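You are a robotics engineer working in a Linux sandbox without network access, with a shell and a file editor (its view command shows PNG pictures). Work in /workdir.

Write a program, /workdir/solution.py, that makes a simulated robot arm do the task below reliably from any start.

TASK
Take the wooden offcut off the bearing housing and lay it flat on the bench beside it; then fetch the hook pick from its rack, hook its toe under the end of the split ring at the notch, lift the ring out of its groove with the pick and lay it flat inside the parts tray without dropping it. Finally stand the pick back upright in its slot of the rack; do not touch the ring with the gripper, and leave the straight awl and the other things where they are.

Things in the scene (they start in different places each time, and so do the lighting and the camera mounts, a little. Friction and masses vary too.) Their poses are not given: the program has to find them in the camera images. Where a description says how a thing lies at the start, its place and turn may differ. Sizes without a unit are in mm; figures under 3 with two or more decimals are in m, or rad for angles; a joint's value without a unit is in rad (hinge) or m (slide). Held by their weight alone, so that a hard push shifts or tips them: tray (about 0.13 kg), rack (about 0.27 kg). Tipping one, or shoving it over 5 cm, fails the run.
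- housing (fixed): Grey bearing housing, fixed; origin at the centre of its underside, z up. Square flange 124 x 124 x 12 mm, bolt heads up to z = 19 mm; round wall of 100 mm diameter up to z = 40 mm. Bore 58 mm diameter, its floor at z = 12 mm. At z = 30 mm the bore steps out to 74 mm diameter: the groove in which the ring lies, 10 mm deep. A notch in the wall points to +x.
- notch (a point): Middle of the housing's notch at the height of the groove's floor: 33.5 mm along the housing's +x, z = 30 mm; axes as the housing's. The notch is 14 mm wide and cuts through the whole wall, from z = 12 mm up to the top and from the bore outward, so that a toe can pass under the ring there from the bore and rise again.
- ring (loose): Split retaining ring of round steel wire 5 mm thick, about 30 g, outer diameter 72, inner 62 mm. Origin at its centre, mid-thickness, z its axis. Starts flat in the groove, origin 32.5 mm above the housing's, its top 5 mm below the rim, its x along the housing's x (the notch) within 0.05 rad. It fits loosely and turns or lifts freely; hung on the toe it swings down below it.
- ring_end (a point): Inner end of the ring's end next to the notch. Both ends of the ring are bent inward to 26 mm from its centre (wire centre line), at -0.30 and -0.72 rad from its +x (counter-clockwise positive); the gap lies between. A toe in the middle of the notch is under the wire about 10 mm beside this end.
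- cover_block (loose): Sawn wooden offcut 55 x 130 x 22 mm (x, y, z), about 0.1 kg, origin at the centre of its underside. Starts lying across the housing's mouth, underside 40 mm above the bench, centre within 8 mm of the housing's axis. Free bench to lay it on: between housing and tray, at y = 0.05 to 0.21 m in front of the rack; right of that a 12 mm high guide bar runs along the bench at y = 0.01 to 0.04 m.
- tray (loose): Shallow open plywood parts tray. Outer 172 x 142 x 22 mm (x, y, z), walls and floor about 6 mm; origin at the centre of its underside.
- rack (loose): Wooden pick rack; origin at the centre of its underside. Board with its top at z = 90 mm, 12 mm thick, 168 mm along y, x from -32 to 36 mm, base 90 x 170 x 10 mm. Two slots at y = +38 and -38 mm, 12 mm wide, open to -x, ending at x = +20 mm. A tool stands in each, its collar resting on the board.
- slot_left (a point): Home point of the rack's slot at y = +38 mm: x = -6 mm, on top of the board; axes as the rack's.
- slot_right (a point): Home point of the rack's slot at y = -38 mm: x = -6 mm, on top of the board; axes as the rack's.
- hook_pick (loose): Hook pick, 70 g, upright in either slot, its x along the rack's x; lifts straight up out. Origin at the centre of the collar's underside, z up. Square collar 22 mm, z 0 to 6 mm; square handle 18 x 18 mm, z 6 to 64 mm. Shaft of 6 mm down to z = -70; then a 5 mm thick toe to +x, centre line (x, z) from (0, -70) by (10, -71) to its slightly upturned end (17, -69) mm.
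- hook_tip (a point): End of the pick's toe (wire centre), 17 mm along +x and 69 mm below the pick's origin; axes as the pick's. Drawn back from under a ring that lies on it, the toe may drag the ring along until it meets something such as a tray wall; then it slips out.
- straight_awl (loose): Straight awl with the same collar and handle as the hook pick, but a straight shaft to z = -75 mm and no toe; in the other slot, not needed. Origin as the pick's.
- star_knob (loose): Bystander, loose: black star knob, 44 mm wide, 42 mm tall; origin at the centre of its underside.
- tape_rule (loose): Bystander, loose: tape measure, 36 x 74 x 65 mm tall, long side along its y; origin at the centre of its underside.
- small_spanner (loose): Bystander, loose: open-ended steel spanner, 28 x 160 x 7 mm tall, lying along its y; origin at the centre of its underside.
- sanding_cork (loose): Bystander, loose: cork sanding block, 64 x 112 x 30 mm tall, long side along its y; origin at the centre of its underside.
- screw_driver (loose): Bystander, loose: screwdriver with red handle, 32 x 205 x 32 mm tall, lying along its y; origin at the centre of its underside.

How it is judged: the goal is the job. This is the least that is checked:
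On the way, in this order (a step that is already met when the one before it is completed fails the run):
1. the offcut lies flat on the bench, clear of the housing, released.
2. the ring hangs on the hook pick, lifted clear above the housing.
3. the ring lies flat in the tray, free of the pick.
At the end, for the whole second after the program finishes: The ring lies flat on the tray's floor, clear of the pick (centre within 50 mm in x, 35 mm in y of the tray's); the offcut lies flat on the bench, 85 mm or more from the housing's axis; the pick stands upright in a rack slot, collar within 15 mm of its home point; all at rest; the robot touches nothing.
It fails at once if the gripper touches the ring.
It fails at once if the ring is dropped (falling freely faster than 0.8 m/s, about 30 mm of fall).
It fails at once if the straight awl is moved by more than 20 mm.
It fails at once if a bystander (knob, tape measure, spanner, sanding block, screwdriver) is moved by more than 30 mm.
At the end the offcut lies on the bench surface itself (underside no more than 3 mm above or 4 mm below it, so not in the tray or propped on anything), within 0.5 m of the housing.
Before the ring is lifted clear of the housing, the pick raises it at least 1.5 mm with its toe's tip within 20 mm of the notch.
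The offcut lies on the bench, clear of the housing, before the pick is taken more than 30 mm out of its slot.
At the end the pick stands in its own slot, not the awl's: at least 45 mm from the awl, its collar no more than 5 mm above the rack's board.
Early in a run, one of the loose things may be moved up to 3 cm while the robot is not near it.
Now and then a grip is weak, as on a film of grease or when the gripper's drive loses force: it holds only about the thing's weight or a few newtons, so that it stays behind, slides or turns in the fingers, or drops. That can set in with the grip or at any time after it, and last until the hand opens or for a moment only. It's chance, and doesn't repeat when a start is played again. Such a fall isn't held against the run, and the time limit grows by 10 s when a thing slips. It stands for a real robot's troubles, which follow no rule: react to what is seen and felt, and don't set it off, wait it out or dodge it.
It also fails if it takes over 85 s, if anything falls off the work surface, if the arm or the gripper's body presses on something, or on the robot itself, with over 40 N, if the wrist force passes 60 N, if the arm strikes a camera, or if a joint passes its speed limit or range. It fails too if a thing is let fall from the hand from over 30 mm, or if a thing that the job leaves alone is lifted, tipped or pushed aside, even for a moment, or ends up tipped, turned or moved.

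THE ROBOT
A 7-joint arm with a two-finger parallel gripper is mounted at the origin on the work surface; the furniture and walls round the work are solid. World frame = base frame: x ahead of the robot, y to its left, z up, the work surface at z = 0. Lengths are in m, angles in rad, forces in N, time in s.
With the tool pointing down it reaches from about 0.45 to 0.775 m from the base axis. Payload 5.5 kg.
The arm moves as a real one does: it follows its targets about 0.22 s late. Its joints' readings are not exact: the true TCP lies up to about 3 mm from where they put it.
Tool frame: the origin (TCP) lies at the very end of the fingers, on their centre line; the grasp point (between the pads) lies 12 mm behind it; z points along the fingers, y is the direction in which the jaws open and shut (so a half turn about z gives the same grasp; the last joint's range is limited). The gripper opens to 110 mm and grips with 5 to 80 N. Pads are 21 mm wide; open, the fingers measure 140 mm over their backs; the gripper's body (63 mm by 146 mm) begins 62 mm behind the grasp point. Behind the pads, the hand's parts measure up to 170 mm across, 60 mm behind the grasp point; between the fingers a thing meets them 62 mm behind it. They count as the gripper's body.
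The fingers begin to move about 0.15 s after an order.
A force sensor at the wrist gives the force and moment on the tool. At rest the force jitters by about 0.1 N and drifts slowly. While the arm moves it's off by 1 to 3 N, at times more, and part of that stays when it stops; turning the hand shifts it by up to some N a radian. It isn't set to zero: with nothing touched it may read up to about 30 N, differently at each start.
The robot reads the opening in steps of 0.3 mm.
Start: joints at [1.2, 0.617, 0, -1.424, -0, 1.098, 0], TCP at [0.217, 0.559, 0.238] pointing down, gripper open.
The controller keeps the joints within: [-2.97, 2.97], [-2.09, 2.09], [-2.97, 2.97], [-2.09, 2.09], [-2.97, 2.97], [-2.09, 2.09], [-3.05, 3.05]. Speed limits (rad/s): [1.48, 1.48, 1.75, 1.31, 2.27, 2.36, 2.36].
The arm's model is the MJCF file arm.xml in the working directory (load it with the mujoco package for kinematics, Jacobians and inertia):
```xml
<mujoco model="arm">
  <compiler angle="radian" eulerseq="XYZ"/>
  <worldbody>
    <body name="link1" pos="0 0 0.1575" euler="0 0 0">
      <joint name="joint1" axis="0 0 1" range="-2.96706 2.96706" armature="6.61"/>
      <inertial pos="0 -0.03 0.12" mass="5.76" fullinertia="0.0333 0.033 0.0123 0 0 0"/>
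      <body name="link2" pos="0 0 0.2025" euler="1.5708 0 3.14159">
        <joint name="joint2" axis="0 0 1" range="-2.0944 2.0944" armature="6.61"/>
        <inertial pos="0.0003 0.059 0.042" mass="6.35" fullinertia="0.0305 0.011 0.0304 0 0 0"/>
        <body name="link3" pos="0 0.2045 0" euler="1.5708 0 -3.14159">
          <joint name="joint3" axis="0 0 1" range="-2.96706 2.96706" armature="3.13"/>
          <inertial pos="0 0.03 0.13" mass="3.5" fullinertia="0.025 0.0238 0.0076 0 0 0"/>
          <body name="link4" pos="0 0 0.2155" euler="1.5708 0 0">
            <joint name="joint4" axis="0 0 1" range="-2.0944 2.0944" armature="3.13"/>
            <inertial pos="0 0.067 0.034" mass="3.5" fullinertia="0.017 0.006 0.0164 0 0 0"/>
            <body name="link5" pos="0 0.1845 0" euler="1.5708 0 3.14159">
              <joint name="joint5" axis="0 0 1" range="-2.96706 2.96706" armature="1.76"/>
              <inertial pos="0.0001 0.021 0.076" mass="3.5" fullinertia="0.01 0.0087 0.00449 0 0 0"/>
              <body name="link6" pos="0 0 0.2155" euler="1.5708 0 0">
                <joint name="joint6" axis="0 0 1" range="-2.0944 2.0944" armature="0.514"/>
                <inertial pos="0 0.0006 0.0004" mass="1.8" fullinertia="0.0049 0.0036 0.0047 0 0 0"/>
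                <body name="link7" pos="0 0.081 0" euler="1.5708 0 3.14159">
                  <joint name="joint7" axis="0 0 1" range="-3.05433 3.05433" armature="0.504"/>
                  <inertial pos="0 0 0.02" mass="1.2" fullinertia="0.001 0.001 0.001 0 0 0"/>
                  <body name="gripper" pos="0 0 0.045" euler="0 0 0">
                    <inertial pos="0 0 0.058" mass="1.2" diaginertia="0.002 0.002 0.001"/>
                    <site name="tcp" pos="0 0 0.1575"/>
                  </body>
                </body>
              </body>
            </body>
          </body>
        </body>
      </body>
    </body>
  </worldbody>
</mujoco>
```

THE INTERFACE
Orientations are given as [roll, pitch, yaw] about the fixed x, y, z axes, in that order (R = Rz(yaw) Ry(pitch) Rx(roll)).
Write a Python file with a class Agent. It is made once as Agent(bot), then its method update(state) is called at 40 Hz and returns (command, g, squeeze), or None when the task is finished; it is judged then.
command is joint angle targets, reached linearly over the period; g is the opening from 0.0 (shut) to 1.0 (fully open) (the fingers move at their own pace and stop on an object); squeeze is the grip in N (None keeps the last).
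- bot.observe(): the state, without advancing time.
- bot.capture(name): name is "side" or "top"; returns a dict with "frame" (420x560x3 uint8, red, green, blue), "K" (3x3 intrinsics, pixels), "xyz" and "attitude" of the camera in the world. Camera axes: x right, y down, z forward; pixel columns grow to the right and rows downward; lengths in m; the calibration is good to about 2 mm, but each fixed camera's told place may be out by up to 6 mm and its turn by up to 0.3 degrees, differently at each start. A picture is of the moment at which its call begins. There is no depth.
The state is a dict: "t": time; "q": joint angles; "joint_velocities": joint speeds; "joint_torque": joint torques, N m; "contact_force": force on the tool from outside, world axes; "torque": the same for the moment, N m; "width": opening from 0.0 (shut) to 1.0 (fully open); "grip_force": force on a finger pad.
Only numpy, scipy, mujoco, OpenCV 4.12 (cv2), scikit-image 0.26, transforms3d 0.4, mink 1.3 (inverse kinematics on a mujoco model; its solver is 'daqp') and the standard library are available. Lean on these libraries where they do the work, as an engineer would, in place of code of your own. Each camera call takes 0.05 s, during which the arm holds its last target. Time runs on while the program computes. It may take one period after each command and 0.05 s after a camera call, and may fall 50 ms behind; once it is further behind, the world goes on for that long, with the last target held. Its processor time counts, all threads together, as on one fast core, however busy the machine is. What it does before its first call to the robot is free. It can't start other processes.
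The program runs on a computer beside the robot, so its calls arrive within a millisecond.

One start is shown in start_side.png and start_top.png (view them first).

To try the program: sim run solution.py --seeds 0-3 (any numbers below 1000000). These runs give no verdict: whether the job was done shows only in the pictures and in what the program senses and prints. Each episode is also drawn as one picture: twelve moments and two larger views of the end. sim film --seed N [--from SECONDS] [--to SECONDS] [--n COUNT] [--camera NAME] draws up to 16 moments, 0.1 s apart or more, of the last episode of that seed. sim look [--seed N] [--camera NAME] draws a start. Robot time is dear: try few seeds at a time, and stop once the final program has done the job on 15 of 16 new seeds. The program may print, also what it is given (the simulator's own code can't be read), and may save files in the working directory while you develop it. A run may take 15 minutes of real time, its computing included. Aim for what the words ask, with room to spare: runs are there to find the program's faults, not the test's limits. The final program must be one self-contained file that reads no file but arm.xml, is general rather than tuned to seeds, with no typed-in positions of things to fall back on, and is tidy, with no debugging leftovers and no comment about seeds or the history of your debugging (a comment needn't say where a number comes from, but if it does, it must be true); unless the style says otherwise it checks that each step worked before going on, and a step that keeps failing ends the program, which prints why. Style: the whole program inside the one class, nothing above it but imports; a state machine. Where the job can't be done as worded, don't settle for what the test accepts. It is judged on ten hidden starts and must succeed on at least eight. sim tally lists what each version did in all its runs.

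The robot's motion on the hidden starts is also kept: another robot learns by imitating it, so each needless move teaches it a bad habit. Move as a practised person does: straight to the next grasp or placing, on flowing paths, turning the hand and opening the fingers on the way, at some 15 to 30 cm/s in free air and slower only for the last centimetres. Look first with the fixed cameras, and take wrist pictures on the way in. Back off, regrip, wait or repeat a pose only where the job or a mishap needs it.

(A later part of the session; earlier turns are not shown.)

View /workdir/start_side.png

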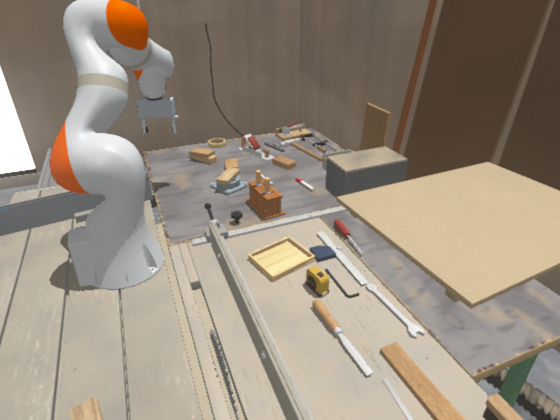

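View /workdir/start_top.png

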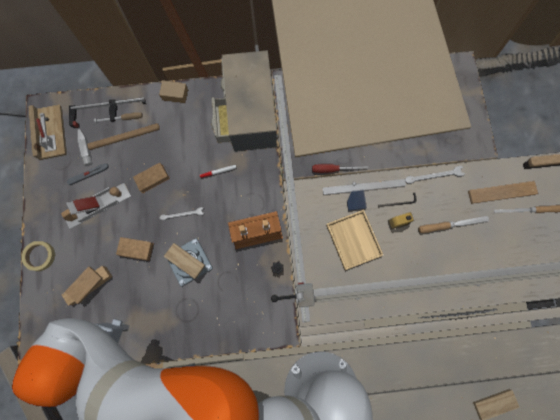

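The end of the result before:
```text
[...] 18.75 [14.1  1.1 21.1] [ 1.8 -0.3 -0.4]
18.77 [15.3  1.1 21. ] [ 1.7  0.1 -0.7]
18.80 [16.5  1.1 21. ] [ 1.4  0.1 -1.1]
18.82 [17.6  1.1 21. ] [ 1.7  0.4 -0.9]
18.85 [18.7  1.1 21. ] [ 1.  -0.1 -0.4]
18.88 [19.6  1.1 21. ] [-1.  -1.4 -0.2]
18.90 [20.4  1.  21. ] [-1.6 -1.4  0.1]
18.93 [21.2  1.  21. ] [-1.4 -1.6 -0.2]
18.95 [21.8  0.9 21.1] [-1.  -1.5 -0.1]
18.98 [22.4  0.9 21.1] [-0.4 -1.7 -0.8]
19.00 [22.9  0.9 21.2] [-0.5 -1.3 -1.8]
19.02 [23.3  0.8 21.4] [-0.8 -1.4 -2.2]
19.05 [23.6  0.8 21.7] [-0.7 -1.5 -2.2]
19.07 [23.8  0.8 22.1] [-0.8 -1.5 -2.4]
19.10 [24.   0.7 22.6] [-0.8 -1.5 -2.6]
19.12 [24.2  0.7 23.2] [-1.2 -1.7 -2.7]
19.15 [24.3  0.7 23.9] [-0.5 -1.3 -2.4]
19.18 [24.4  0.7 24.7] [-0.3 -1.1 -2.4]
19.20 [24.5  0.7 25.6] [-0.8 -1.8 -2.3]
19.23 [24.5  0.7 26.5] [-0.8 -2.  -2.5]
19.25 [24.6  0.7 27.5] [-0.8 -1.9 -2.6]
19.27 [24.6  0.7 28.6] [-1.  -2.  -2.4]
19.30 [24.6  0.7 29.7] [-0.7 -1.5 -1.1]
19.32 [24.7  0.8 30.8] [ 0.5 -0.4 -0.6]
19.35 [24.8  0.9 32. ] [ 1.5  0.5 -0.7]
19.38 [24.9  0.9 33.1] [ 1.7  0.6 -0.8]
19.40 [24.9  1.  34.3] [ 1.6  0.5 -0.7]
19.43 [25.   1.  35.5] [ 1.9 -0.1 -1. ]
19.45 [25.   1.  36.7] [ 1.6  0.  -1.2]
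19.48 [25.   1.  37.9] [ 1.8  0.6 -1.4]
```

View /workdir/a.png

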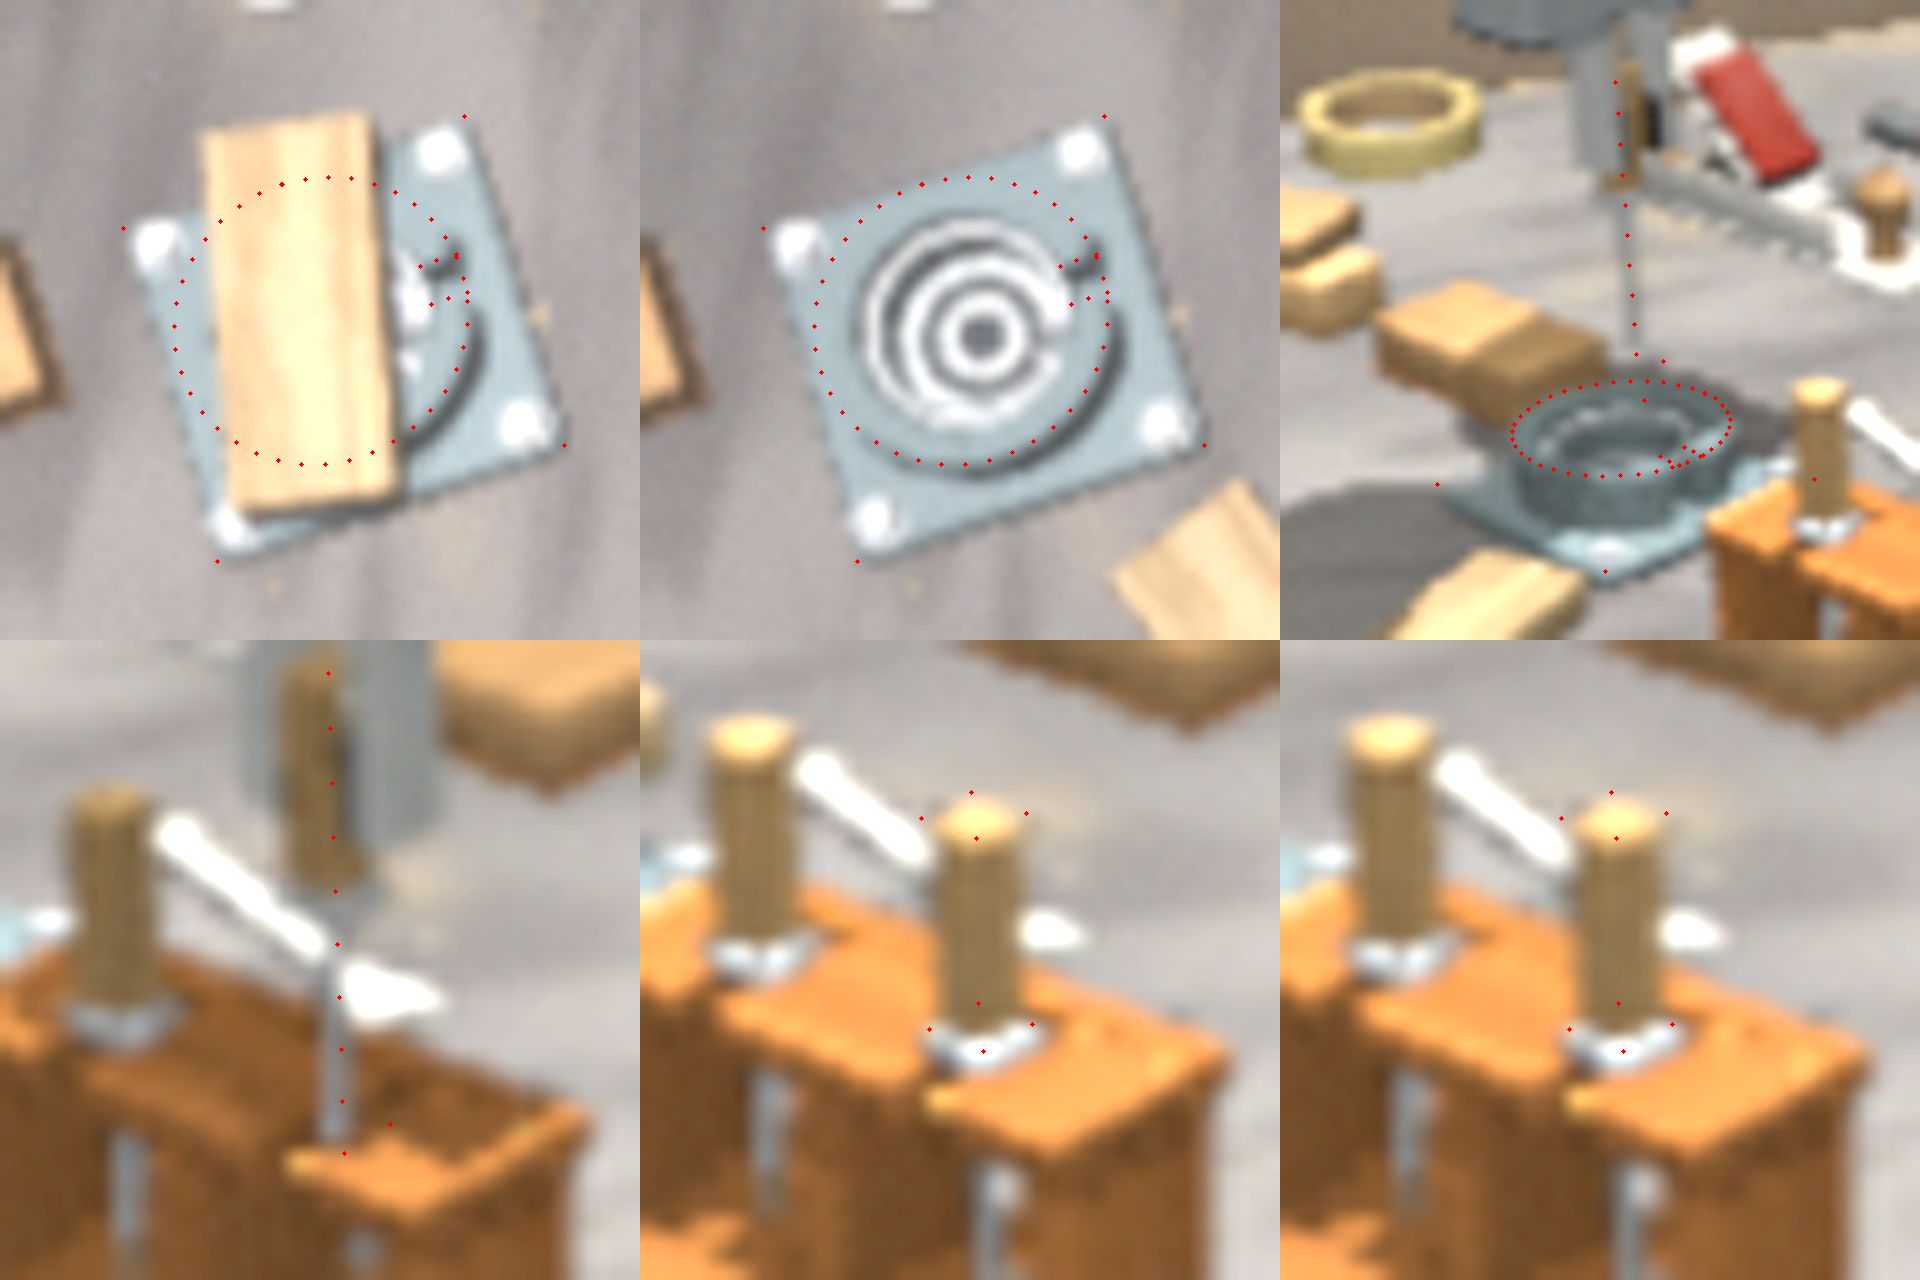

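```bash
cd /workdir && cat solution.py
```

```bash
cd /workdir && cat devtail.py view.py sheet.py t14.py util.py; ls logs; sim tally
```

```text
import itertools
from collections import Counter, deque

import cv2
import mink
import mujoco
import numpy as np
from scipy.spatial.transform import Rotation


class Agent:
    """Takes the offcut off the housing, hooks the split ring out with the pick and lays it in the tray.

    The states, in their usual order:
        survey, grasp_offcut, nudge_toe, lay_offcut, grasp_pick, hook_ring, lay_ring, return_pick
    and after a loss from the hand, find_offcut or find_pick. Each is a generator that yields once per
    control period and returns the next state, or None to finish.

    The rack hides the pick's toe from both cameras and the two tools look alike. So, while it is in the
    hand anyway, the offcut's end is slid into the back of the rack, deep enough to meet a toe but short
    of a shaft: the pick's handle nods, the awl is not touched.

    One Kalman filter holds the places of the things, the errors of both cameras and of the joint
    readings, and the pose of the thing in the hand. It is fed with silhouette edges found in the
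    "warmth" image, log(red / blue), which shadows hardly change.
    """

    DT = .025
    SETTLE = .45
    SPEED_LIMITS = np.array([1.48, 1.48, 1.75, 1.31, 2.27, 2.36, 2.36])
    STROKE = .110
    DOWN = np.diag([1., -1, -1, 1])

    # Boxes are (x0, x1, y0, y1, z0, z1) in the thing's own frame.
    SHAPES = {
        "offcut": [(-.0275, .0275, -.065, .065, 0, .022)],
        "tray": [(-.086, .086, -.071, .071, 0, .022)],
        "housing": [(-.062, .062, -.062, .062, 0, .012)],
        "rack": [(-.045, .045, -.085, .085, 0, .010), (-.032, .036, -.084, .084, .078, .090),
                 (-.030, .030, -.082, .082, .010, .078)],
    }
    HANDLE = (-.009, .009, -.009, .009, .006, .064)
    HEEL = np.array([0, 0, -.070])  # where the pick's shaft turns into its toe
    LOADS = {"offcut": SHAPES["offcut"][0], "pick": (-.003, .020, -.003, .003, -.074, 0),
             "ring": (-.020, .030, -.045, .045, -.138, -.065)}
    WIDTHS = {"offcut": .055, "pick": .018}
    LEFT, RIGHT = .038, -.038
    RING_RADIUS = .0335
    TRAY_INSIDE = (.080, .065)

    # The bench is mapped on this grid. Between NEAR and FAR in x it is free of tall furniture.
    GRID = .003
    XS, YS = np.arange(.22, .88, GRID), np.arange(-.50, .68, GRID)
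    NEAR, FAR = .325, .845

    # What the filter keeps, with prior standard deviations.
    PRIORS = {
        "top": [.003] * 3 + [.0025] * 3, "side": [.003] * 3 + [.0025] * 3, "arm": [.0012] * 7,
        "rack": [.02, .02, .2], "tray": [.02, .02, .2], "housing": [.02, .02, .2], "offcut": [.02, .02, .2],
        "held": [.02] * 3 + [.003] * 3,
    }

    def __init__(self, bot):
        cv2.setNumThreads(1)
        self.bot = bot
        self.model = mujoco.MjModel.from_xml_path("arm.xml")
        self.data = mujoco.MjData(self.model)
        self.ik = mink.Configuration(self.model)
        self.reach_task = mink.FrameTask("tcp", "site", 1., .3)
        self.posture_task = mink.PostureTask(self.model, [0, 0, .002, 0, .002, 0, 0])
        self.posture_task.set_target(np.zeros(7))
        self.limits = [mink.ConfigurationLimit(self.model, min_distance_from_limits=.02)]
        ball = np.array([p for p in itertools.product((-1., 0., 1.), repeat=3) if any(p)])
        self.ball = ball / np.linalg.norm(ball, axis=1)[:, None]

        ends = np.cumsum([len(prior) for prior in self.PRIORS.values()])
        self.at = {name: np.arange(end - len(prior), end) for (name, prior), end in zip(self.PRIORS.items(), ends)}
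        self.x = np.zeros(ends[-1])
        self.cov = np.diag(np.concatenate(list(self.PRIORS.values())) ** 2)

        self.offcut_z = .040
        self.clutter = np.zeros((len(self.YS), len(self.XS)), bool)
        self.notch_votes = {"top": np.zeros(4), "side": np.zeros(4)}
        self.tool_looks = {}
        self.slot = None  # the pick's slot, once known
        self.held, self.nominal_hold, self.dangling = None, np.eye(4), False
        self.ring_laid = False
        self.failures = Counter()

        self.state = bot.observe()
        self.q = np.array(self.state["q"])
        self.aim = self.encode(self.kinematics(self.q)[0])
        self.trail = deque([self.q] * 12, 12)
        self.wrenches = deque([np.r_[self.state["contact_force"], self.state["torque"]]], 24)
        self.opening, self.squeeze = self.STROKE, 30
        self.step = self.survey()

    def update(self, state):
        self.state = state
        self.wrenches.append(np.r_[state["contact_force"], state["torque"]])
        if self.held and not self.holds(self.held):
            self.halt()
            self.step = self.find_offcut() if self.held == "offcut" else self.find_pick()
            self.held = None
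        while True:
            try:
                next(self.step)
                break
            except StopIteration as done:
                if done.value is None:
                    return None
                self.step = done.value()
        self.trail.append(self.q)
        command = np.average(self.trail, 0, np.hanning(len(self.trail) + 2)[1:-1])
        return command, self.opening / self.STROKE, self.squeeze

    def retry(self, why, state, limit=3):
        self.failures[why] += 1
        if self.failures[why] >= limit:
            print("Giving up:", why)
            return None
        print("Trying again:", why)
        return state

    # ------------------------------------------------------------------ states

    def survey(self):
        top, side = self.look("top"), self.look("side")
        for name in ("rack", "tray", "offcut", "housing"):
            covers = self.solids("offcut") if name == "housing" else []
            if not (self.search(top, name) and self.fit(top, name, covers)):
                yield from self.wait(.2)
                return self.retry(f"the {name} is not to be seen", self.survey)
            self.fit(side, name, covers)
        self.tool_looks = {slot: self.tool_look(side, slot) for slot in (self.LEFT, self.RIGHT)}
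        self.map_clutter(top)
        return self.grasp_offcut

    def grasp_offcut(self):
        """Grip it a little behind its middle, so that its front end (-y) can reach into the rack."""
        grasp = self.frame((0, .008, .0055), (0, 0, -np.pi / 2)) @ self.DOWN
        if abs(self.twist(self.place_of("offcut") @ grasp)) > np.pi / 2:
            self.x[self.at["offcut"][2]] += np.pi

        def above(height):
            return self.frame((0, 0, height)) @ self.place_of("offcut") @ grasp

        self.opening = .088 if self.offcut_z else .074
        yield from self.travel(above(.07))
        if self.follow(self.look("side"), "offcut"):
            yield from self.go(above(.05), .15)
            yield from self.wait(.2)
        yield from self.go(above(.02), .15)
        yield from self.go(above(0), .08, guard="push")
        yield from self.close_on("offcut", 30)
        top = self.look("top")
        self.follow(top, "rack")
        self.follow(top, "tray")
        self.map_clutter(top)
        yield from self.wait(.1)
        if not self.holds("offcut"):
            return self.find_offcut
        self.take("offcut", grasp, lambda x: self.place_of("offcut", x), free=[1, 2])
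        yield from self.go(above(.06), .15)
        self.fit(self.look("side"), "held")
        return self.nudge_toe if self.slot is None else self.lay_offcut

    def nudge_toe(self):
        """Swoop the offcut's front end in behind one tool and watch whether its handle nods."""
        def nose(x, z, pitch, y):
            end = self.frame((x, y, z), (0, -pitch, 0)) @ self.frame(turn=(0, 0, -np.pi / 2))
            return self.place_of("rack") @ end @ self.frame((0, .065, 0))

        def hand(x, z, pitch):
            return self.hand_for(nose(x, z, pitch, slot))

        def overreach(y):
            return max(self.FAR, *(self.corners(self.LOADS["offcut"], nose(*stage, y))[:, 0].max() for stage in swoop))

        hover = (.060, .125, .7)
        swoop = [(.058, .058, .7), (.039, .036, .52), (.028, .021, .3), (.022, .016, .1)]
        unclear = "the nudge does not tell the pick from the awl"
        slots = sorted((self.RIGHT, self.LEFT), key=overreach)
        slot, other = slots[::-1] if self.failures[unclear] % 2 else slots

        yield from self.travel(hand(*hover))
        yield from self.go(hand(.059, .090, .7), .09)
        side, top = self.look("side"), self.look("top")
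        if self.follow(side, "rack"):
            self.halt()
            return self.retry("the rack is not where it was", self.nudge_toe)
        if self.offcut_slip(side, top) > .015 or self.grip_is_weak():
            self.halt()
            self.dangling = True
            yield from self.go(self.frame((0, 0, .06)) @ self.decode(self.aim), .15)
            return self.retry("the offcut slips in the fingers", self.lay_offcut)

        stages = []
        for stage in swoop:
            stages.append(stage)
            clear = yield from self.go(hand(*stage), .08, guard="push")
            if not clear:
                break
        if clear:
            before = self.look("side")
            clear = yield from self.go(hand(.003, .016, .1), .05, guard="push")
            yield from self.wait(self.SETTLE)
            after = self.look("side")
            nod = self.handle_nod(before, after, slot, other)
            clear = clear and abs(self.rack_shift(side, after)) < .003
            self.follow(after, "tray")
            self.vote_for_notch(after)
        for stage in stages[::-1]:
            yield from self.go(hand(*stage), .11)
        yield from self.go(hand(*hover), .15)

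        side, top = self.look("side"), self.look("top")
        self.follow(side, "rack")
        slip = self.offcut_slip(side, top)
        self.dangling = slip > .015
        if slip > .008:
            return self.retry("the offcut slips in the fingers", self.lay_offcut)
        if not clear or not (abs(nod) < .035 or nod > .055):
            return self.retry(unclear, self.nudge_toe)
        self.slot = slot if nod > .055 else other
        return self.lay_offcut

    def lay_offcut(self):
        if self.dangling:
            self.forget("held", 0)
        spot = self.free_spot()
        if spot is None:
            return self.retry("there is no room on the bench for the offcut", None, limit=1)

        def above(height, ahead=0.):
            return self.hand_for(spot @ self.frame((0, -ahead, height)))

        if self.dangling:
            # Its front end hangs down: stand that on the bench and let it pivot flat in a light grip.
            yield from self.travel(above(.09, .07))
            self.squeeze = 5
            for height, ahead in ((.07, .055), (.05, .02), (.02, .003)):
                yield from self.go(above(height, ahead), .08, guard="push")
        else:
            yield from self.travel(above(.06))
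            yield from self.go(above(.02), .15)
            self.squeeze = 10
        yield from self.go(above(.0008), .06, guard="push")
        yield from self.release(.068)
        self.offcut_z, self.dangling = 0., False
        self.forget("offcut", (spot[0, 3], spot[1, 3], self.heading(spot)))
        side = self.look("side")
        self.vote_for_notch(side)
        yield from self.rise(.05)
        if self.follow(side, "offcut") is None:
            yield from self.wait(self.SETTLE)
            if self.follow(self.look("side"), "offcut") is None:
                return self.find_offcut
        return self.grasp_offcut if self.slot is None else self.grasp_pick

    def grasp_pick(self):
        grasp = self.frame((0, 0, .022), (0, 0, np.pi)) @ self.DOWN

        def above(height):
            return self.frame((0, 0, height)) @ self.home(self.slot) @ grasp

        self.opening = .046
        yield from self.travel(above(.07))
        yield from self.go(above(.015), .13)
        yield from self.go(above(0), .07, guard="push")
        yield from self.close_on("pick", 20)
        top = self.look("top")
        self.follow(top, "tray")
        self.fit(top, "housing")
        self.vote_for_notch(top)
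        yield from self.wait(.1)
        if not self.holds("pick"):
            return self.find_pick
        self.take("pick", grasp, lambda x: self.home(self.slot, x), free=[0, 2])
        yield from self.go(above(.11), .15)
        if self.pick_slip(self.look("side")) or self.grip_is_weak():
            self.halt()
            return self.retry("the pick slips in the fingers", self.seat_pick)
        return self.hook_ring

    def hook_ring(self):
        """Down the bore, out along the notch under the wire, and straight up."""
        blocked = "the toe does not find the notch"
        quarter, aside = self.notch_guesses()[self.failures[blocked]]
        notch = self.place_of("housing") @ self.frame(turn=(0, 0, quarter * np.pi / 2))

        def heel(x, z):
            return self.hand_for(notch @ self.frame((x, .001 + aside, z) - self.HEEL))

        yield from self.travel(heel(-.003, .075))
        yield from self.go(heel(-.003, .045), .1)
        if self.pick_slip(self.look("side")) or self.grip_is_weak():
            self.halt()
            yield from self.go(heel(-.003, .075), .1)
            return self.retry("the pick slips in the fingers", self.return_pick)
        if not ((yield from self.go(heel(-.003, .021), .06, guard="touch"))
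                and (yield from self.go(heel(.025, .021), .05, guard="touch"))
                and (yield from self.wait(.15, guard="touch"))):
            yield from self.go(heel(-.003, self.heel_height()), .05)
            yield from self.go(heel(-.003, .075), .1)
            return self.retry(blocked, self.return_pick)
        yield from self.go(heel(.025, .045), .05)
        yield from self.go(heel(.025, .135), .1)
        if not self.ring_hangs(self.look("side")):
            yield from self.wait(self.SETTLE)
            if not self.ring_hangs(self.look("side")):
                return self.retry("the ring does not hang on the toe", self.hook_ring)
        return self.lay_ring

    def lay_ring(self):
        """Stand the ring near a wall of the tray, lean it over, then draw back until the wall strips it off."""
        def heel(x, z, lane):
            return self.hand_for(lane @ self.frame((x, 0, z) - self.HEEL))

        def effort(lane):
            ends = [self.encode(heel(x, .07, lane)) for x in (0, .1)]
            cramped = sum(max(0, .43 - end[1]) + .1 * max(0, abs(end[5]) - 2.6) for end in ends)
            return abs(ends[0][5] - self.aim[5]) + 100 * cramped

        lane = min((self.place_of("tray") @ self.frame(turn=(0, 0, k * np.pi / 2))
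                    @ self.frame((-self.TRAY_INSIDE[k % 2], 0, 0)) for k in range(4)), key=effort)
        yield from self.travel(heel(.004, .115, lane), .18, load="ring")
        yield from self.go(heel(.006, .095, lane), .08)
        self.pick_slip(self.look("side"))
        yield from self.go(heel(.008, .073, lane), .08)
        for x, z in ((.030, .069), (.052, .0645), (.072, .056), (.088, .042), (.097, .027), (.099, .0135)):
< truncated lines 332-763 >
...= []
        for level in levels:
            mask = cv2.morphologyEx((plan > level).astype(np.uint8), cv2.MORPH_OPEN, np.ones((3, 3)))
            for contour in cv2.findContours(mask, cv2.RETR_EXTERNAL, cv2.CHAIN_APPROX_SIMPLE)[0]:
                area = cv2.contourArea(contour)
                if area < .5 * size[0] * size[1] / self.GRID ** 2:
                    continue
                (u, v), (a, b), angle = cv2.minAreaRect(contour)
                if (a > b) != (size[0] > size[1]):
                    a, b, angle = b, a, angle - 90
                misfit = np.abs(np.log((np.array([a, b]) + .5) * self.GRID / size)).sum() + 1 - area / (a * b)
                if misfit < .45:
                    yaw = np.radians((angle + 90) % 180 - 90)
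                    found.append((misfit, self.XS[0] + u * self.GRID, self.YS[0] + v * self.GRID, yaw))
        return found

    def search(self, top, name):
        """A first guess of a thing's place in the whole top picture. The housing is sought under the offcut."""
        if name == "housing":
            yaws = np.linspace(-np.pi / 4, np.pi / 4, 12, endpoint=False)
            return self.scan([top], name, self.x[self.at["offcut"]], yaws, .036, .004, self.solids("offcut")) > .1
        z, size, levels = {"rack": (.050, (.098, .172), np.arange(.5, .9, .08)),
                           "tray": (.012, (.176, .146), np.arange(.16, .5, .04)),
                           "offcut": (.052, (.057, .132), np.arange(.12, .46, .03))}[name]
        plan = self.sample(top["warmth"], self.plan_pixels(top, z))
        plan -= np.percentile(plan[::4, ::4], 30)

        def doubt(rectangle):
            """Unlike other wooden blocks, the offcut has the housing's cool grey on both flanks."""
            misfit, x, y, yaw = rectangle
            flanks = self.apply(self.frame((x, y, 0), (0, 0, yaw)), self.lattice((-.045, .045), (-.02, 0, .02), [0]))
            return misfit + 3 * (name == "offcut") * self.sample(plan, self.plan_cells(flanks)).mean()

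        found = self.rectangles(plan, levels, size)
        if found:
            self.forget(name, min(found, key=doubt)[1:])
        return bool(found)

    def follow(self, view, name):
        """Find a loose thing again near its last place. True if it has moved, False if not, None if it isn't seen."""
        x, cov, old = self.x.copy(), self.cov.copy(), self.x[self.at[name]]
        showing, whole = (len(self.outline(view, self.place_of(name), self.SHAPES[name], mask)[0])
                          for mask in (self.hidden(view, name), None))
        found = showing > .4 * whole
        if found:
            self.scan([view], name, old, old[2] + np.linspace(-.2, .2, 5), .04, .005)
            found = self.fit(view, name, reaches=(3, 2))
        if found and np.linalg.norm((self.x[self.at[name]] - old) * (1, 1, .035)) > .0045:
            return True
        self.x, self.cov = x, cov
        return False if found else None

    def rediscover_offcut(self, near, *views):
        """Seek the offcut about a point: on the bench, on the housing, or leaning between the two."""
        yaws = np.linspace(0, np.pi, 20, endpoint=False)
        housing, guesses = self.x[self.at["housing"]][:2], []
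        for self.offcut_z, centre, radius in ((0., near, .13), (.018, housing, .09), (.040, housing, .035)):
            if np.linalg.norm(centre[:2] - near[:2]) < .2:
                score = self.scan(views, "offcut", centre, yaws, radius, .005)
                distance = np.linalg.norm(self.x[self.at["offcut"]][:2] - housing)
                if self.offcut_z == (.040 if distance < .045 else .018 if distance < .09 else 0):
                    guesses.append((score, self.offcut_z, self.x[self.at["offcut"]]))
        if not guesses:
            return False
        score, self.offcut_z, place = max(guesses, key=lambda guess: guess[0])
        self.forget("offcut", place)
        return score > (.7 if len(views) == 1 else .5) and any([self.fit(view, "offcut") for view in views])

    # ------------------------------------------------------------------ checks

    def offcut_slip(self, *views):
        """Measure the offcut's pose in the fingers anew; return how far its front end has strayed."""
        pads = self.frame((0, .008, .014))
        pivots = [pads @ self.frame(turn=(angle, 0, 0)) @ np.linalg.inv(pads) for angle in np.arange(-3, 16) * .1]
        shifts = self.lattice([0], np.arange(-8, 9) * .004, np.arange(-3, 2) * .004)
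        scores = self.outline_scores(views, "offcut", lambda view: [
            self.place_of("held", kin=view["kin"]) @ pivot for pivot in pivots], shifts)
        strays = np.array([np.linalg.norm(self.apply(pivot, shifts + (0, -.065, 0)) - (0, -.065, 0), axis=1)
                           for pivot in pivots])
        if scores.max() > scores[strays < .010].max() + .1:
            return max(.016, strays.flat[scores.argmax()])
        was, loose = self.in_hand(), self.at["held"][1:4]
        self.cov[loose, loose] += np.square([.002, .001, .04])
        if not any([self.fit(view, "held") for view in views]):
            return np.inf
        return np.linalg.norm(self.apply(self.in_hand(), (0, -.065, 0)) - self.apply(was, (0, -.065, 0)))

    def pick_slip(self, side):
        """True if the handle's lower end shows that the pick has slid down; the estimate is then put right."""
        T = self.place_of("held", kin=side["kin"])
        toward = (side["xyz"] - T[:3, 3]) * (1, 1, 0)
        toward /= np.linalg.norm(toward)
        heights = np.arange(.0115, -.045, -.001)
        face = self.apply(T, self.lattice([0], [0], heights))[:, None] + .010 * toward + np.outer(
            (-.005, 0, .005), np.cross(toward, (0, 0, 1)))
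        warmth = self.sample(side["warmth"], self.project(side, face)).mean(1)
        wooden = warmth > np.median(self.tool_looks[self.slot]) - .27
        slid = .006 - heights[np.argmin(wooden)]
        if not wooden[0] or slid < .0045:
            return False
        self.x[self.at["held"][2]] -= slid
        return True

    def tool_look(self, side, slot):
        return self.sample(side["warmth"], self.project(side, self.apply(
            self.home(slot), self.lattice([0], [0], np.linspace(.020, .058, 8)))))

    def tool_stands(self, side, slot):
        return np.mean(np.abs(self.tool_look(side, slot) - self.tool_looks[slot]) < .2) > .8

    def best_motion(self, before, after, T, boxes, mask, motions):
        """Index of the motion of the boxes at T that best carries their edges from one picture to the other."""
        points, normals = self.outline(before, T, boxes, mask)
        across = np.linspace(-1.5, 1.5, 7)[:, None] * normals[:, None]

        def profile(view, T):
            return self.sample(view["warmth"], self.project(view, self.apply(T, points))[:, None] + across)

        costs = []
        for motion in motions:
            change = profile(after, T @ motion) - profile(before, T)
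            slope = change[:, 2:] - change[:, :-2]
            costs.append(np.mean(np.minimum((change[:, 1:-1] ** 2).mean(1), .04)
                                 + np.minimum((slope ** 2).mean(1), .02)))
        return np.argmin(costs)

    def handle_nod(self, before, after, slot, other):
        """The angle by which a tool has tipped about the back edge of its collar."""
        angles = np.arange(-6, 21) * .01
        motions = [self.frame((.011, 0, 0), (0, angle, 0)) @ self.frame((-.011, 0, 0)) for angle in angles]
        mask = self.cover(after, [self.handle(other)])
        return angles[self.best_motion(before, after, self.home(slot), [self.HANDLE], mask, motions)]

    def rack_shift(self, before, after):
        shifts = np.arange(-20, 6) * .001
        motions = [self.frame((shift, 0, 0)) for shift in shifts]
        mask = self.hidden(after, "rack")
        return shifts[self.best_motion(before, after, self.place_of("rack"), self.SHAPES["rack"], mask, motions)]

    def vote_for_notch(self, view):
        """The flange gives four places for the notch; it shows as a narrow dark or light break in the rim."""
        radii = np.array([.040, .043, .046])[:, None, None]
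        angles = np.arange(4)[:, None] * np.pi / 2 + np.linspace(-.016, .016, 17) / radii
        rim = self.apply(self.place_of("housing"), self.circle(radii, .040, angles))
        light = self.sample(view["light"], self.project(view, rim)).mean(0)
        sides, middle = (light[:, :3].mean(1), light[:, -3:].mean(1)), light[:, 5:12]
        votes = np.maximum(np.minimum(*sides) - middle.min(1), middle.max(1) - np.maximum(*sides))
        self.notch_votes[view["camera"]] = np.maximum(self.notch_votes[view["camera"]], votes)

    def notch_guesses(self):
        """Quarter turns of the flange and sideways offsets, in the order in which to try them."""
        twists = np.abs([self.twist(self.hand_for(self.place_of("housing") @ self.frame(turn=(0, 0, k * np.pi / 2))))
                         for k in range(4)])
        votes = 2 * self.notch_votes["top"] + self.notch_votes["side"] - .05 * twists
        first, second = np.argsort(-votes)[:2]
        if votes[first] - votes[second] < .15:
            return [(first, 0), (second, 0), (first, .005)]
        return [(first, 0), (first, .005), (first, -.005)]

    def wire_lines(self, view, poses):
        """Points on the ring at each pose, and how clearly a thin grey line, or any thin line, shows at each."""
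        wire = self.circle(self.RING_RADIUS, 0, np.linspace(0, 2 * np.pi, 32, endpoint=False))
        points = wire @ poses[:, :3, :3].transpose(0, 2, 1) + poses[:, None, :3, 3]
        pixels = self.project(view, points)
        along = np.roll(pixels, -1, 1) - np.roll(pixels, 1, 1)
        aside = 2 * along[..., ::-1] * (1, -1) / np.linalg.norm(along, axis=2, keepdims=True)

        def trough(image):
            flanks = np.minimum(self.sample(image, pixels - aside), self.sample(image, pixels + aside))
            return flanks - self.sample(image, pixels)

        grey = np.clip(trough(view["warmth"]) / .15, 0, 1)
        shaded = np.clip(np.maximum(trough(view["light"]), trough(-view["light"])) / .1, 0, 1)
        return points, grey, np.maximum(grey, shaded)

    def ring_hangs(self, side):
        toe = self.place_of("held", kin=side["kin"]) @ self.frame(self.HEEL + (.007, 0, .004))
        shifts = np.array([self.frame(shift) for shift in self.lattice((-.002, .002), [0], (-.002, .002))])
        swings = np.array([self.frame(turn=turn) for turn in
                           self.lattice(np.linspace(-.16, .16, 5), np.linspace(-.24, .24, 7), [0])])
        twists = np.array([self.frame(turn=(0, 0, turn)) for turn in np.linspace(-.6, .6, 7)])
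        hanging = self.frame((0, 0, -self.RING_RADIUS), (0, np.pi / 2, 0))
        poses = toe @ shifts[:, None, None] @ swings[:, None] @ twists @ hanging
        return self.wire_lines(side, poses.reshape(-1, 4, 4))[2].mean(1).max() > .3

    def ring_in_tray(self, side, lane, slopes):
        """Distance from the lane's wall and slope of a ring that rests on the tray's floor; None twice if none does."""
        places = self.lattice(np.arange(.030, .11, .0025), np.arange(-.024, .025, .003), slopes)
        poses = np.array([self.frame((x, y, .0085 + self.RING_RADIUS * np.sin(slope)), (0, -slope, 0))
                          for x, y, slope in places])
        points, grey, _ = self.wire_lines(side, lane @ poses)
        sight = side["xyz"] - points
        at_rim = points + sight * np.maximum(.024 - points[..., 2:], 0) / sight[..., 2:]
        at_rim = self.apply(np.linalg.inv(self.place_of("tray")), at_rim)[..., :2]
        shows = (np.abs(at_rim) < np.add(self.TRAY_INSIDE, .003)).all(2)
        scores = (grey * shows).sum(1) / (shows.sum(1) + 4)
        distance, _, slope = places[scores.argmax()]
        return (distance, slope) if scores.max() > .35 else (None, None)

    # ------------------------------------------------------------------ room on the bench

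    def map_clutter(self, top):
        """Mark the cells that something small, or something warm in colour, stands on, where the arm lets them show."""
        pixels = self.plan_pixels(top, .01)
        light, warmth = self.sample(top["light"], pixels), self.sample(top["warmth"], pixels)
        clutter = ((cv2.morphologyEx(light, cv2.MORPH_BLACKHAT, np.ones((21, 21))) > .36)
                   | (cv2.morphologyEx(light - warmth, cv2.MORPH_TOPHAT, np.ones((15, 15))) > .27)
                   | (warmth > np.percentile(warmth[::4, ::4], 30) + .4))
        clutter = cv2.morphologyEx(clutter.astype(np.uint8), cv2.MORPH_OPEN, np.ones((2, 2))) > 0
        behind_arm = self.sample(cv2.dilate(self.cover(top, top["robot"]), np.ones((13, 13))), pixels) > 0
        self.clutter = np.where(behind_arm, self.clutter, clutter)

    def free_spot(self):
        """A pose for the offcut with room all round, by choice on the free strip of bench and near the housing."""
        X, Y = np.meshgrid(self.XS, self.YS)
        guide_bar = np.abs(Y - .025) < .017
        tall = (X < self.NEAR).astype(np.uint8)
        taken = tall | self.clutter | guide_bar
        for name, plan in (("housing", taken), ("tray", taken), ("rack", taken), ("rack", tall)):
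            cells = np.round(self.plan_cells(self.solids(name)[0])).astype(np.int32)
            cv2.fillConvexPoly(plan, cv2.convexHull(cells), 1)
        X, Y = X[::2, ::2], Y[::2, ::2]
        room, headroom = (self.GRID * cv2.distanceTransform(1 - plan, cv2.DIST_L2, 3)[::2, ::2]
                          for plan in (taken, tall))
        from_housing = np.hypot(X - self.x[self.at["housing"][0]], Y - self.x[self.at["housing"][1]])
        allowed = (np.abs(np.hypot(X, Y) - .555) < .115) & (from_housing < .47)
        dislike = .03 * from_housing + .08 * np.maximum(np.abs(Y - .13) - .08, 0)
        body, *fingers = (self.corners(box, np.linalg.inv(self.in_hand())) for box in self.hand_boxes(.068))
        low_parts = [self.corners(self.LOADS["offcut"], np.eye(4)), np.vstack(fingers)]

        def least(field, solids, T):
            kernel = np.zeros((35, 35), np.uint8)
            for solid in solids:
                cells = np.round(self.apply(T, solid)[:, :2] / (2 * self.GRID)).astype(np.int32) + 17
                cv2.fillConvexPoly(kernel, cv2.convexHull(cells), 1)
            return cv2.erode(field, kernel)

        best, spot = -np.inf, None
        for turn in np.linspace(-np.pi / 2, np.pi / 2, 12, endpoint=False):
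            T = self.frame(turn=(0, 0, self.heading(self.place_of("rack")) - np.pi / 2 + turn))
            gap = np.minimum(least(room, low_parts, T), least(headroom, [body], T))
            value = np.where(allowed & (gap > .008), np.minimum(gap, .03) - dislike - .004 * abs(turn), -np.inf)
            if value.max() > best:
                best, spot = value.max(), self.frame((X.flat[value.argmax()], Y.flat[value.argmax()], 0)) @ T
        return spot
```

```text


import pickle as _pk, time as _tm
_Base = Agent
class Agent(_Base):
    def __init__(s, bot):
        s._log, s._shots, s._name, s._notes, s._t0, s._fault = [], [], None, [], 0, None
        super().__init__(bot)
        for n in ('offcut_slip', 'pick_slip', 'handle_nod', 'rack_shift', 'ring_hangs', 'ring_in_tray', 'tool_stands', 'follow', 'rediscover_offcut', 'stopped_by', 'notch_guesses'):
            s._wrap(n)
    def _wrap(s, n):
        f = getattr(s, n)
        def g(*a):
            r = f(*a)
            if n == 'stopped_by' and not r or n == 'follow' and r is False or n == 'pick_slip' and not r: return r
            v = ' '.join('%s/%g' % q for q in r) if n == 'notch_guesses' else np.round(r, 4) if isinstance(r, float) else tuple(None if q is None else round(float(q), 3) for q in r) if isinstance(r, tuple) else r
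            s._notes.append('%.1f %s%s=%s' % (s.state['t'], n, '(%s %s)' % (a[0]['camera'], a[1]) if n == 'follow' else '', v))
            return r
        setattr(s, n, g)
    def make_view(s, camera, shot, state):
        if s._name is None:
            s._name = '%05d' % (abs(shot['xyz'][0] * 1e7 + shot['xyz'][1] * 1e8) % 100000); print('LOG', s._name)
        s._shots.append((camera, shot, dict(state), s.x.copy(), s.cov.copy(), s.step.__name__, s.nominal_hold, s.held, s.offcut_z))
        return super().make_view(camera, shot, state)
    def update(s, state):
        was = s.step.__name__; t0 = _tm.process_time()
        r = super().update(state)
        if was != s.step.__name__: s._t0 = state['t']; s._notes.append('[%.1f %s]' % (state['t'], s.step.__name__))
        if r is not None and 'FAULT' in globals(): r = FAULT(s, state, r)
        s._log.append((dict(state), r, s.step.__name__, _tm.process_time() - t0, s.aim.copy()))
        if r is None or len(s._log) % 200 == 0 and state['t'] > 75:
            print('; '.join(s._notes))
            _pk.dump((s._log, s._shots, s.x, s.slot), open('logs/%s.pkl' % s._name, 'wb'))
        return r
from util import *
import solution,sys
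from t7 import Bot
def L(n): return pickle.load(open(f'logs/{n}.pkl','rb'))
def agent(rec=None):
    a=solution.Agent(Bot(None))
    if rec: a.x,a.cov,a.nominal_hold,a.held,a.offcut_z=rec[3].copy(),rec[4].copy(),rec[6],rec[7],rec[8]
    return a
def crop(rec,P,w=30,size=240,lab=''):
    c=proj(rec[1],P).astype(int)
    im=cv2.resize(cv2.getRectSubPix(rec[1]['frame'],(2*w+1,2*w+1),(float(c[0]),float(c[1]))),(size,size),interpolation=cv2.INTER_CUBIC)
    im=(255*(im/255)**.8).astype('u1')
    cv2.putText(im,'%.1f %s'%(rec[2]['t'],lab),(3,14),0,.45,(255,255,0),1);return im
def forces(n,out='c.png',t0=0,t1=99):
    log=[l for l in L(n)[0][:-1] if t0<=l[0]['t']<=t1];a=agent();t=[l[0]['t'] for l in log]
    p=np.array([a.kinematics(l[0]['q'])[0][:3,3] for l in log])
    sp=np.r_[0,np.linalg.norm(np.diff(p,axis=0),axis=1)/np.diff(t)]
    plot(out,t,dict(pos=p,speed=sp,f=np.array([l[0]['contact_force'] for l in log])-log[0][0]['contact_force'],q=[l[0]['q'] for l in log],w=[(l[0]['width'],l[1][1],l[0]['grip_force']/100) for l in log],tq=[l[0]['torque'] for l in log]))
if __name__=='__main__':
    rows=[]
    for n in sys.argv[1:]:
        log,shots,x,slot=L(n);R=[]
        for rec in shots:
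            if rec[0]=='side' and rec[5] in('hook_ring','lay_ring','return_pick') and rec is not [r for r in shots if r[5]=='hook_ring'][0]:
                a=agent(rec);R.append(crop(rec,a.kinematics(rec[2]['q'])[0][:3,3]-[0,0,.085],26,200,rec[5]))
        a=agent(shots[-1])
        R+= [crop(shots[-k],a.place_of('tray')[:3,3],30,200,n) for k in(1,2)]
        R+=[crop(shots[-2],a.place_of('offcut')[:3,3],32,200)]
        while len(R)%10:R.append(R[0]*0)
        rows+=R
    save('a.png',grid(rows,10))
from view import *
def sheet(n,t0=0,t1=99,out='a.png',w=34):
    log,shots,x,slot=L(n);R=[]
    for rec in shots:
        if t0<=rec[2]['t']<=t1:
            a=agent(rec);P=a.kinematics(rec[2]['q'])[0][:3,3]-[0,0,.06]
            R.append(crop(rec,P,w if rec[0]=='side' else 60,320,rec[5]))
    save(out,grid(R,6))
if __name__=='__main__':
    n=sys.argv[1];t0,t1=map(float,sys.argv[2:4]);sheet(n,t0,t1);forces(n,t0=t0,t1=t1)
from view import *
n=sys.argv[1];log,shots,x,slot=L(n)
np.set_printoptions(precision=1,suppress=True,linewidth=200)
for r in shots[:15]:
    a=agent(r);print('%.1f'%r[2]['t'],r[0],r[5],*[ (k,a.x[a.at[k]]*1e3) for k in('housing','held','top')],(a.kinematics(r[2]['q'])[1]@a.x[a.at['arm']])[:3]*1e3)
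R=[]
def over(rec,xr,P,w,pts):
    a=agent(xr);v=a.make_view(*rec[:3]);c=a.project(v,P).astype(int);z=640//(2*w)
    im=cv2.resize(rec[1]['frame'][c[1]-w:c[1]+w,c[0]-w:c[0]+w],None,fx=z,fy=z,interpolation=cv2.INTER_CUBIC);im=np.clip(im*1.4,0,255).astype('u1')
    for p in a.project(v,pts(a,v)):cv2.circle(im,tuple(np.round((p-c+w+.5)*z-.5).astype(int)),2,(255,0,0),-1)
    return im
H=[r for r in shots if r[5]=='hook_ring'];a=agent(H[0]);P=a.place_of('housing')[:3,3]+[0,0,.03]
hp=lambda a,v:a.apply(a.place_of('housing'),np.vstack([a.circle(.05,.04,np.linspace(0,6.28,40)),a.lattice((-.062,.062),(-.062,.062),[.012]),a.lattice((-.007,.007),(-.05,-.043,-.037),[.04])]))
pk=lambda a,v:a.apply(a.place_of('held',kin=v['kin']),np.vstack([a.lattice([0],[0],np.linspace(-.07,.06,10)),[[.017,0,-.069]]]))
T=[r for r in shots if r[0]=='top']
R=[over(T[0],H[0],P,32,hp),over([r for r in T if r[5]=='grasp_pick'][0],H[0],P,32,hp),over(H[0],H[0],P+[0,0,.06],32,lambda a,v:np.vstack([hp(a,v),pk(a,v)]))]
G=[r for r in shots if r[5]=='grasp_pick'][-1];N=[r for r in shots if r[5]=='lay_offcut'][0]
R+=[over(G,G,a.home(slot)[:3,3]+[0,0,.04],20,pk)]+[over(r,G,a.home(slot)[:3,3]+[0,0,.02],20,lambda a,v:a.handle(slot)) for r in(shots[1],N)]
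save('a.png',grid(R,3))
for l in log:
    if 18.5<l[0]['t']<19.5 and l[2]=='hook_ring':
        h=np.linalg.inv(a.place_of('housing')@a.frame(turn=(0,0,3*np.pi/2)));print('%.2f'%l[0]['t'],a.apply(h@a.place_of('held',kin=a.kinematics(l[0]['q'])),a.HEEL)*1e3,h[:3,:3]@(l[0]['contact_force']-H[0][2]['contact_force']))
import numpy as np, pickle, cv2
from scipy.spatial.transform import Rotation as Rot
def load(k): return pickle.load(open(f'data/s{k}.pkl','rb'))
def proj(c,P):
    R=Rot.from_euler('xyz',c['attitude']).as_matrix()
    p=(np.asarray(P)-c['xyz'])@R
    return p[...,:2]/p[...,2:]*[c['K'][0,0],c['K'][1,1]]+c['K'][:2,2]
def rect(c,x0,x1,y0,y1,z,res):
    xs=np.arange(x1,x0,-res); ys=np.arange(y1,y0,-res)
    X,Y=np.meshgrid(xs,ys,indexing='ij')
    uv=proj(c,np.stack([X,Y,X*0+z],-1)).astype('f4')
    return cv2.remap(c['frame'],uv[...,0],uv[...,1],cv2.INTER_CUBIC)
def save(n,im): cv2.imwrite(n,im[...,::-1])
def grid(ims,n):
    while len(ims)%n: ims.append(ims[0]*0)
    return np.vstack([np.hstack(ims[i:i+n]) for i in range(0,len(ims),n)])
def plot(name,t,series,W=1800,H=260):
    rows=[];t=np.array(t)
    for lab,Y in series.items():
        Y=np.array(Y,float).reshape(len(t),-1);im=np.full((H,W,3),255,'u1');lo,hi=Y.min(),Y.max()+1e-9
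        X=(60+(t-t[0])/(t[-1]-t[0])*(W-70))
        stp=1 if t[-1]-t[0]>4 else .2
        for s in np.arange(np.ceil(t[0]),t[-1],stp):
            u=int(np.interp(s,t,X));cv2.line(im,(u,0),(u,H),(225,225,225));cv2.putText(im,'%g'%round(s,1),(u,H-3),0,.4,(0,0,0))
        for v in np.linspace(lo,hi,5):
            u=int(H-15-(v-lo)/(hi-lo)*(H-30));cv2.line(im,(60,u),(W,u),(225,225,225));cv2.putText(im,'%.3g'%v,(0,u),0,.4,(0,0,0))
        for j in range(Y.shape[1]):
            cv2.polylines(im,[np.c_[X,H-15-(Y[:,j]-lo)/(hi-lo)*(H-30)].astype('i4')],False,[(220,0,0),(0,160,0),(0,0,255),(200,0,200),(0,170,170),(200,140,0),(0,0,0)][j%7],1,cv2.LINE_AA)
        cv2.putText(im,lab,(70,14),0,.5,(0,0,0));rows.append(im)
    save(name,np.vstack(rows))
12914.pkl
32585.pkl
40179.pkl
50555.pkl
53337.pkl
55058.pkl
62661.pkl
88669.pkl
version 1, cap.py: 17 runs, on seeds 0-15; peak wrist force 0 N, highest fall 0 mm, largest shift of a thing to be left alone 0 mm
version 2, ex1.py: 1 runs, on seeds 15; peak wrist force 4 N, highest fall 0 mm, largest shift of a thing to be left alone 0 mm
version 3, dev.py: 4 runs, on seeds 0-3; peak wrist force 30 N, highest fall 38 mm, largest shift of a thing to be left alone 4 mm
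version 4, dev.py: 6 runs, on seeds 4-9; peak wrist force 11 N, highest fall 1 mm, largest shift of a thing to be left alone 2 mm
version 5, dev.py: 8 runs, on seeds 10-17; peak wrist force 26 N, highest fall 1 mm, largest shift of a thing to be left alone 0 mm
The program as it stands hasn't run.
```

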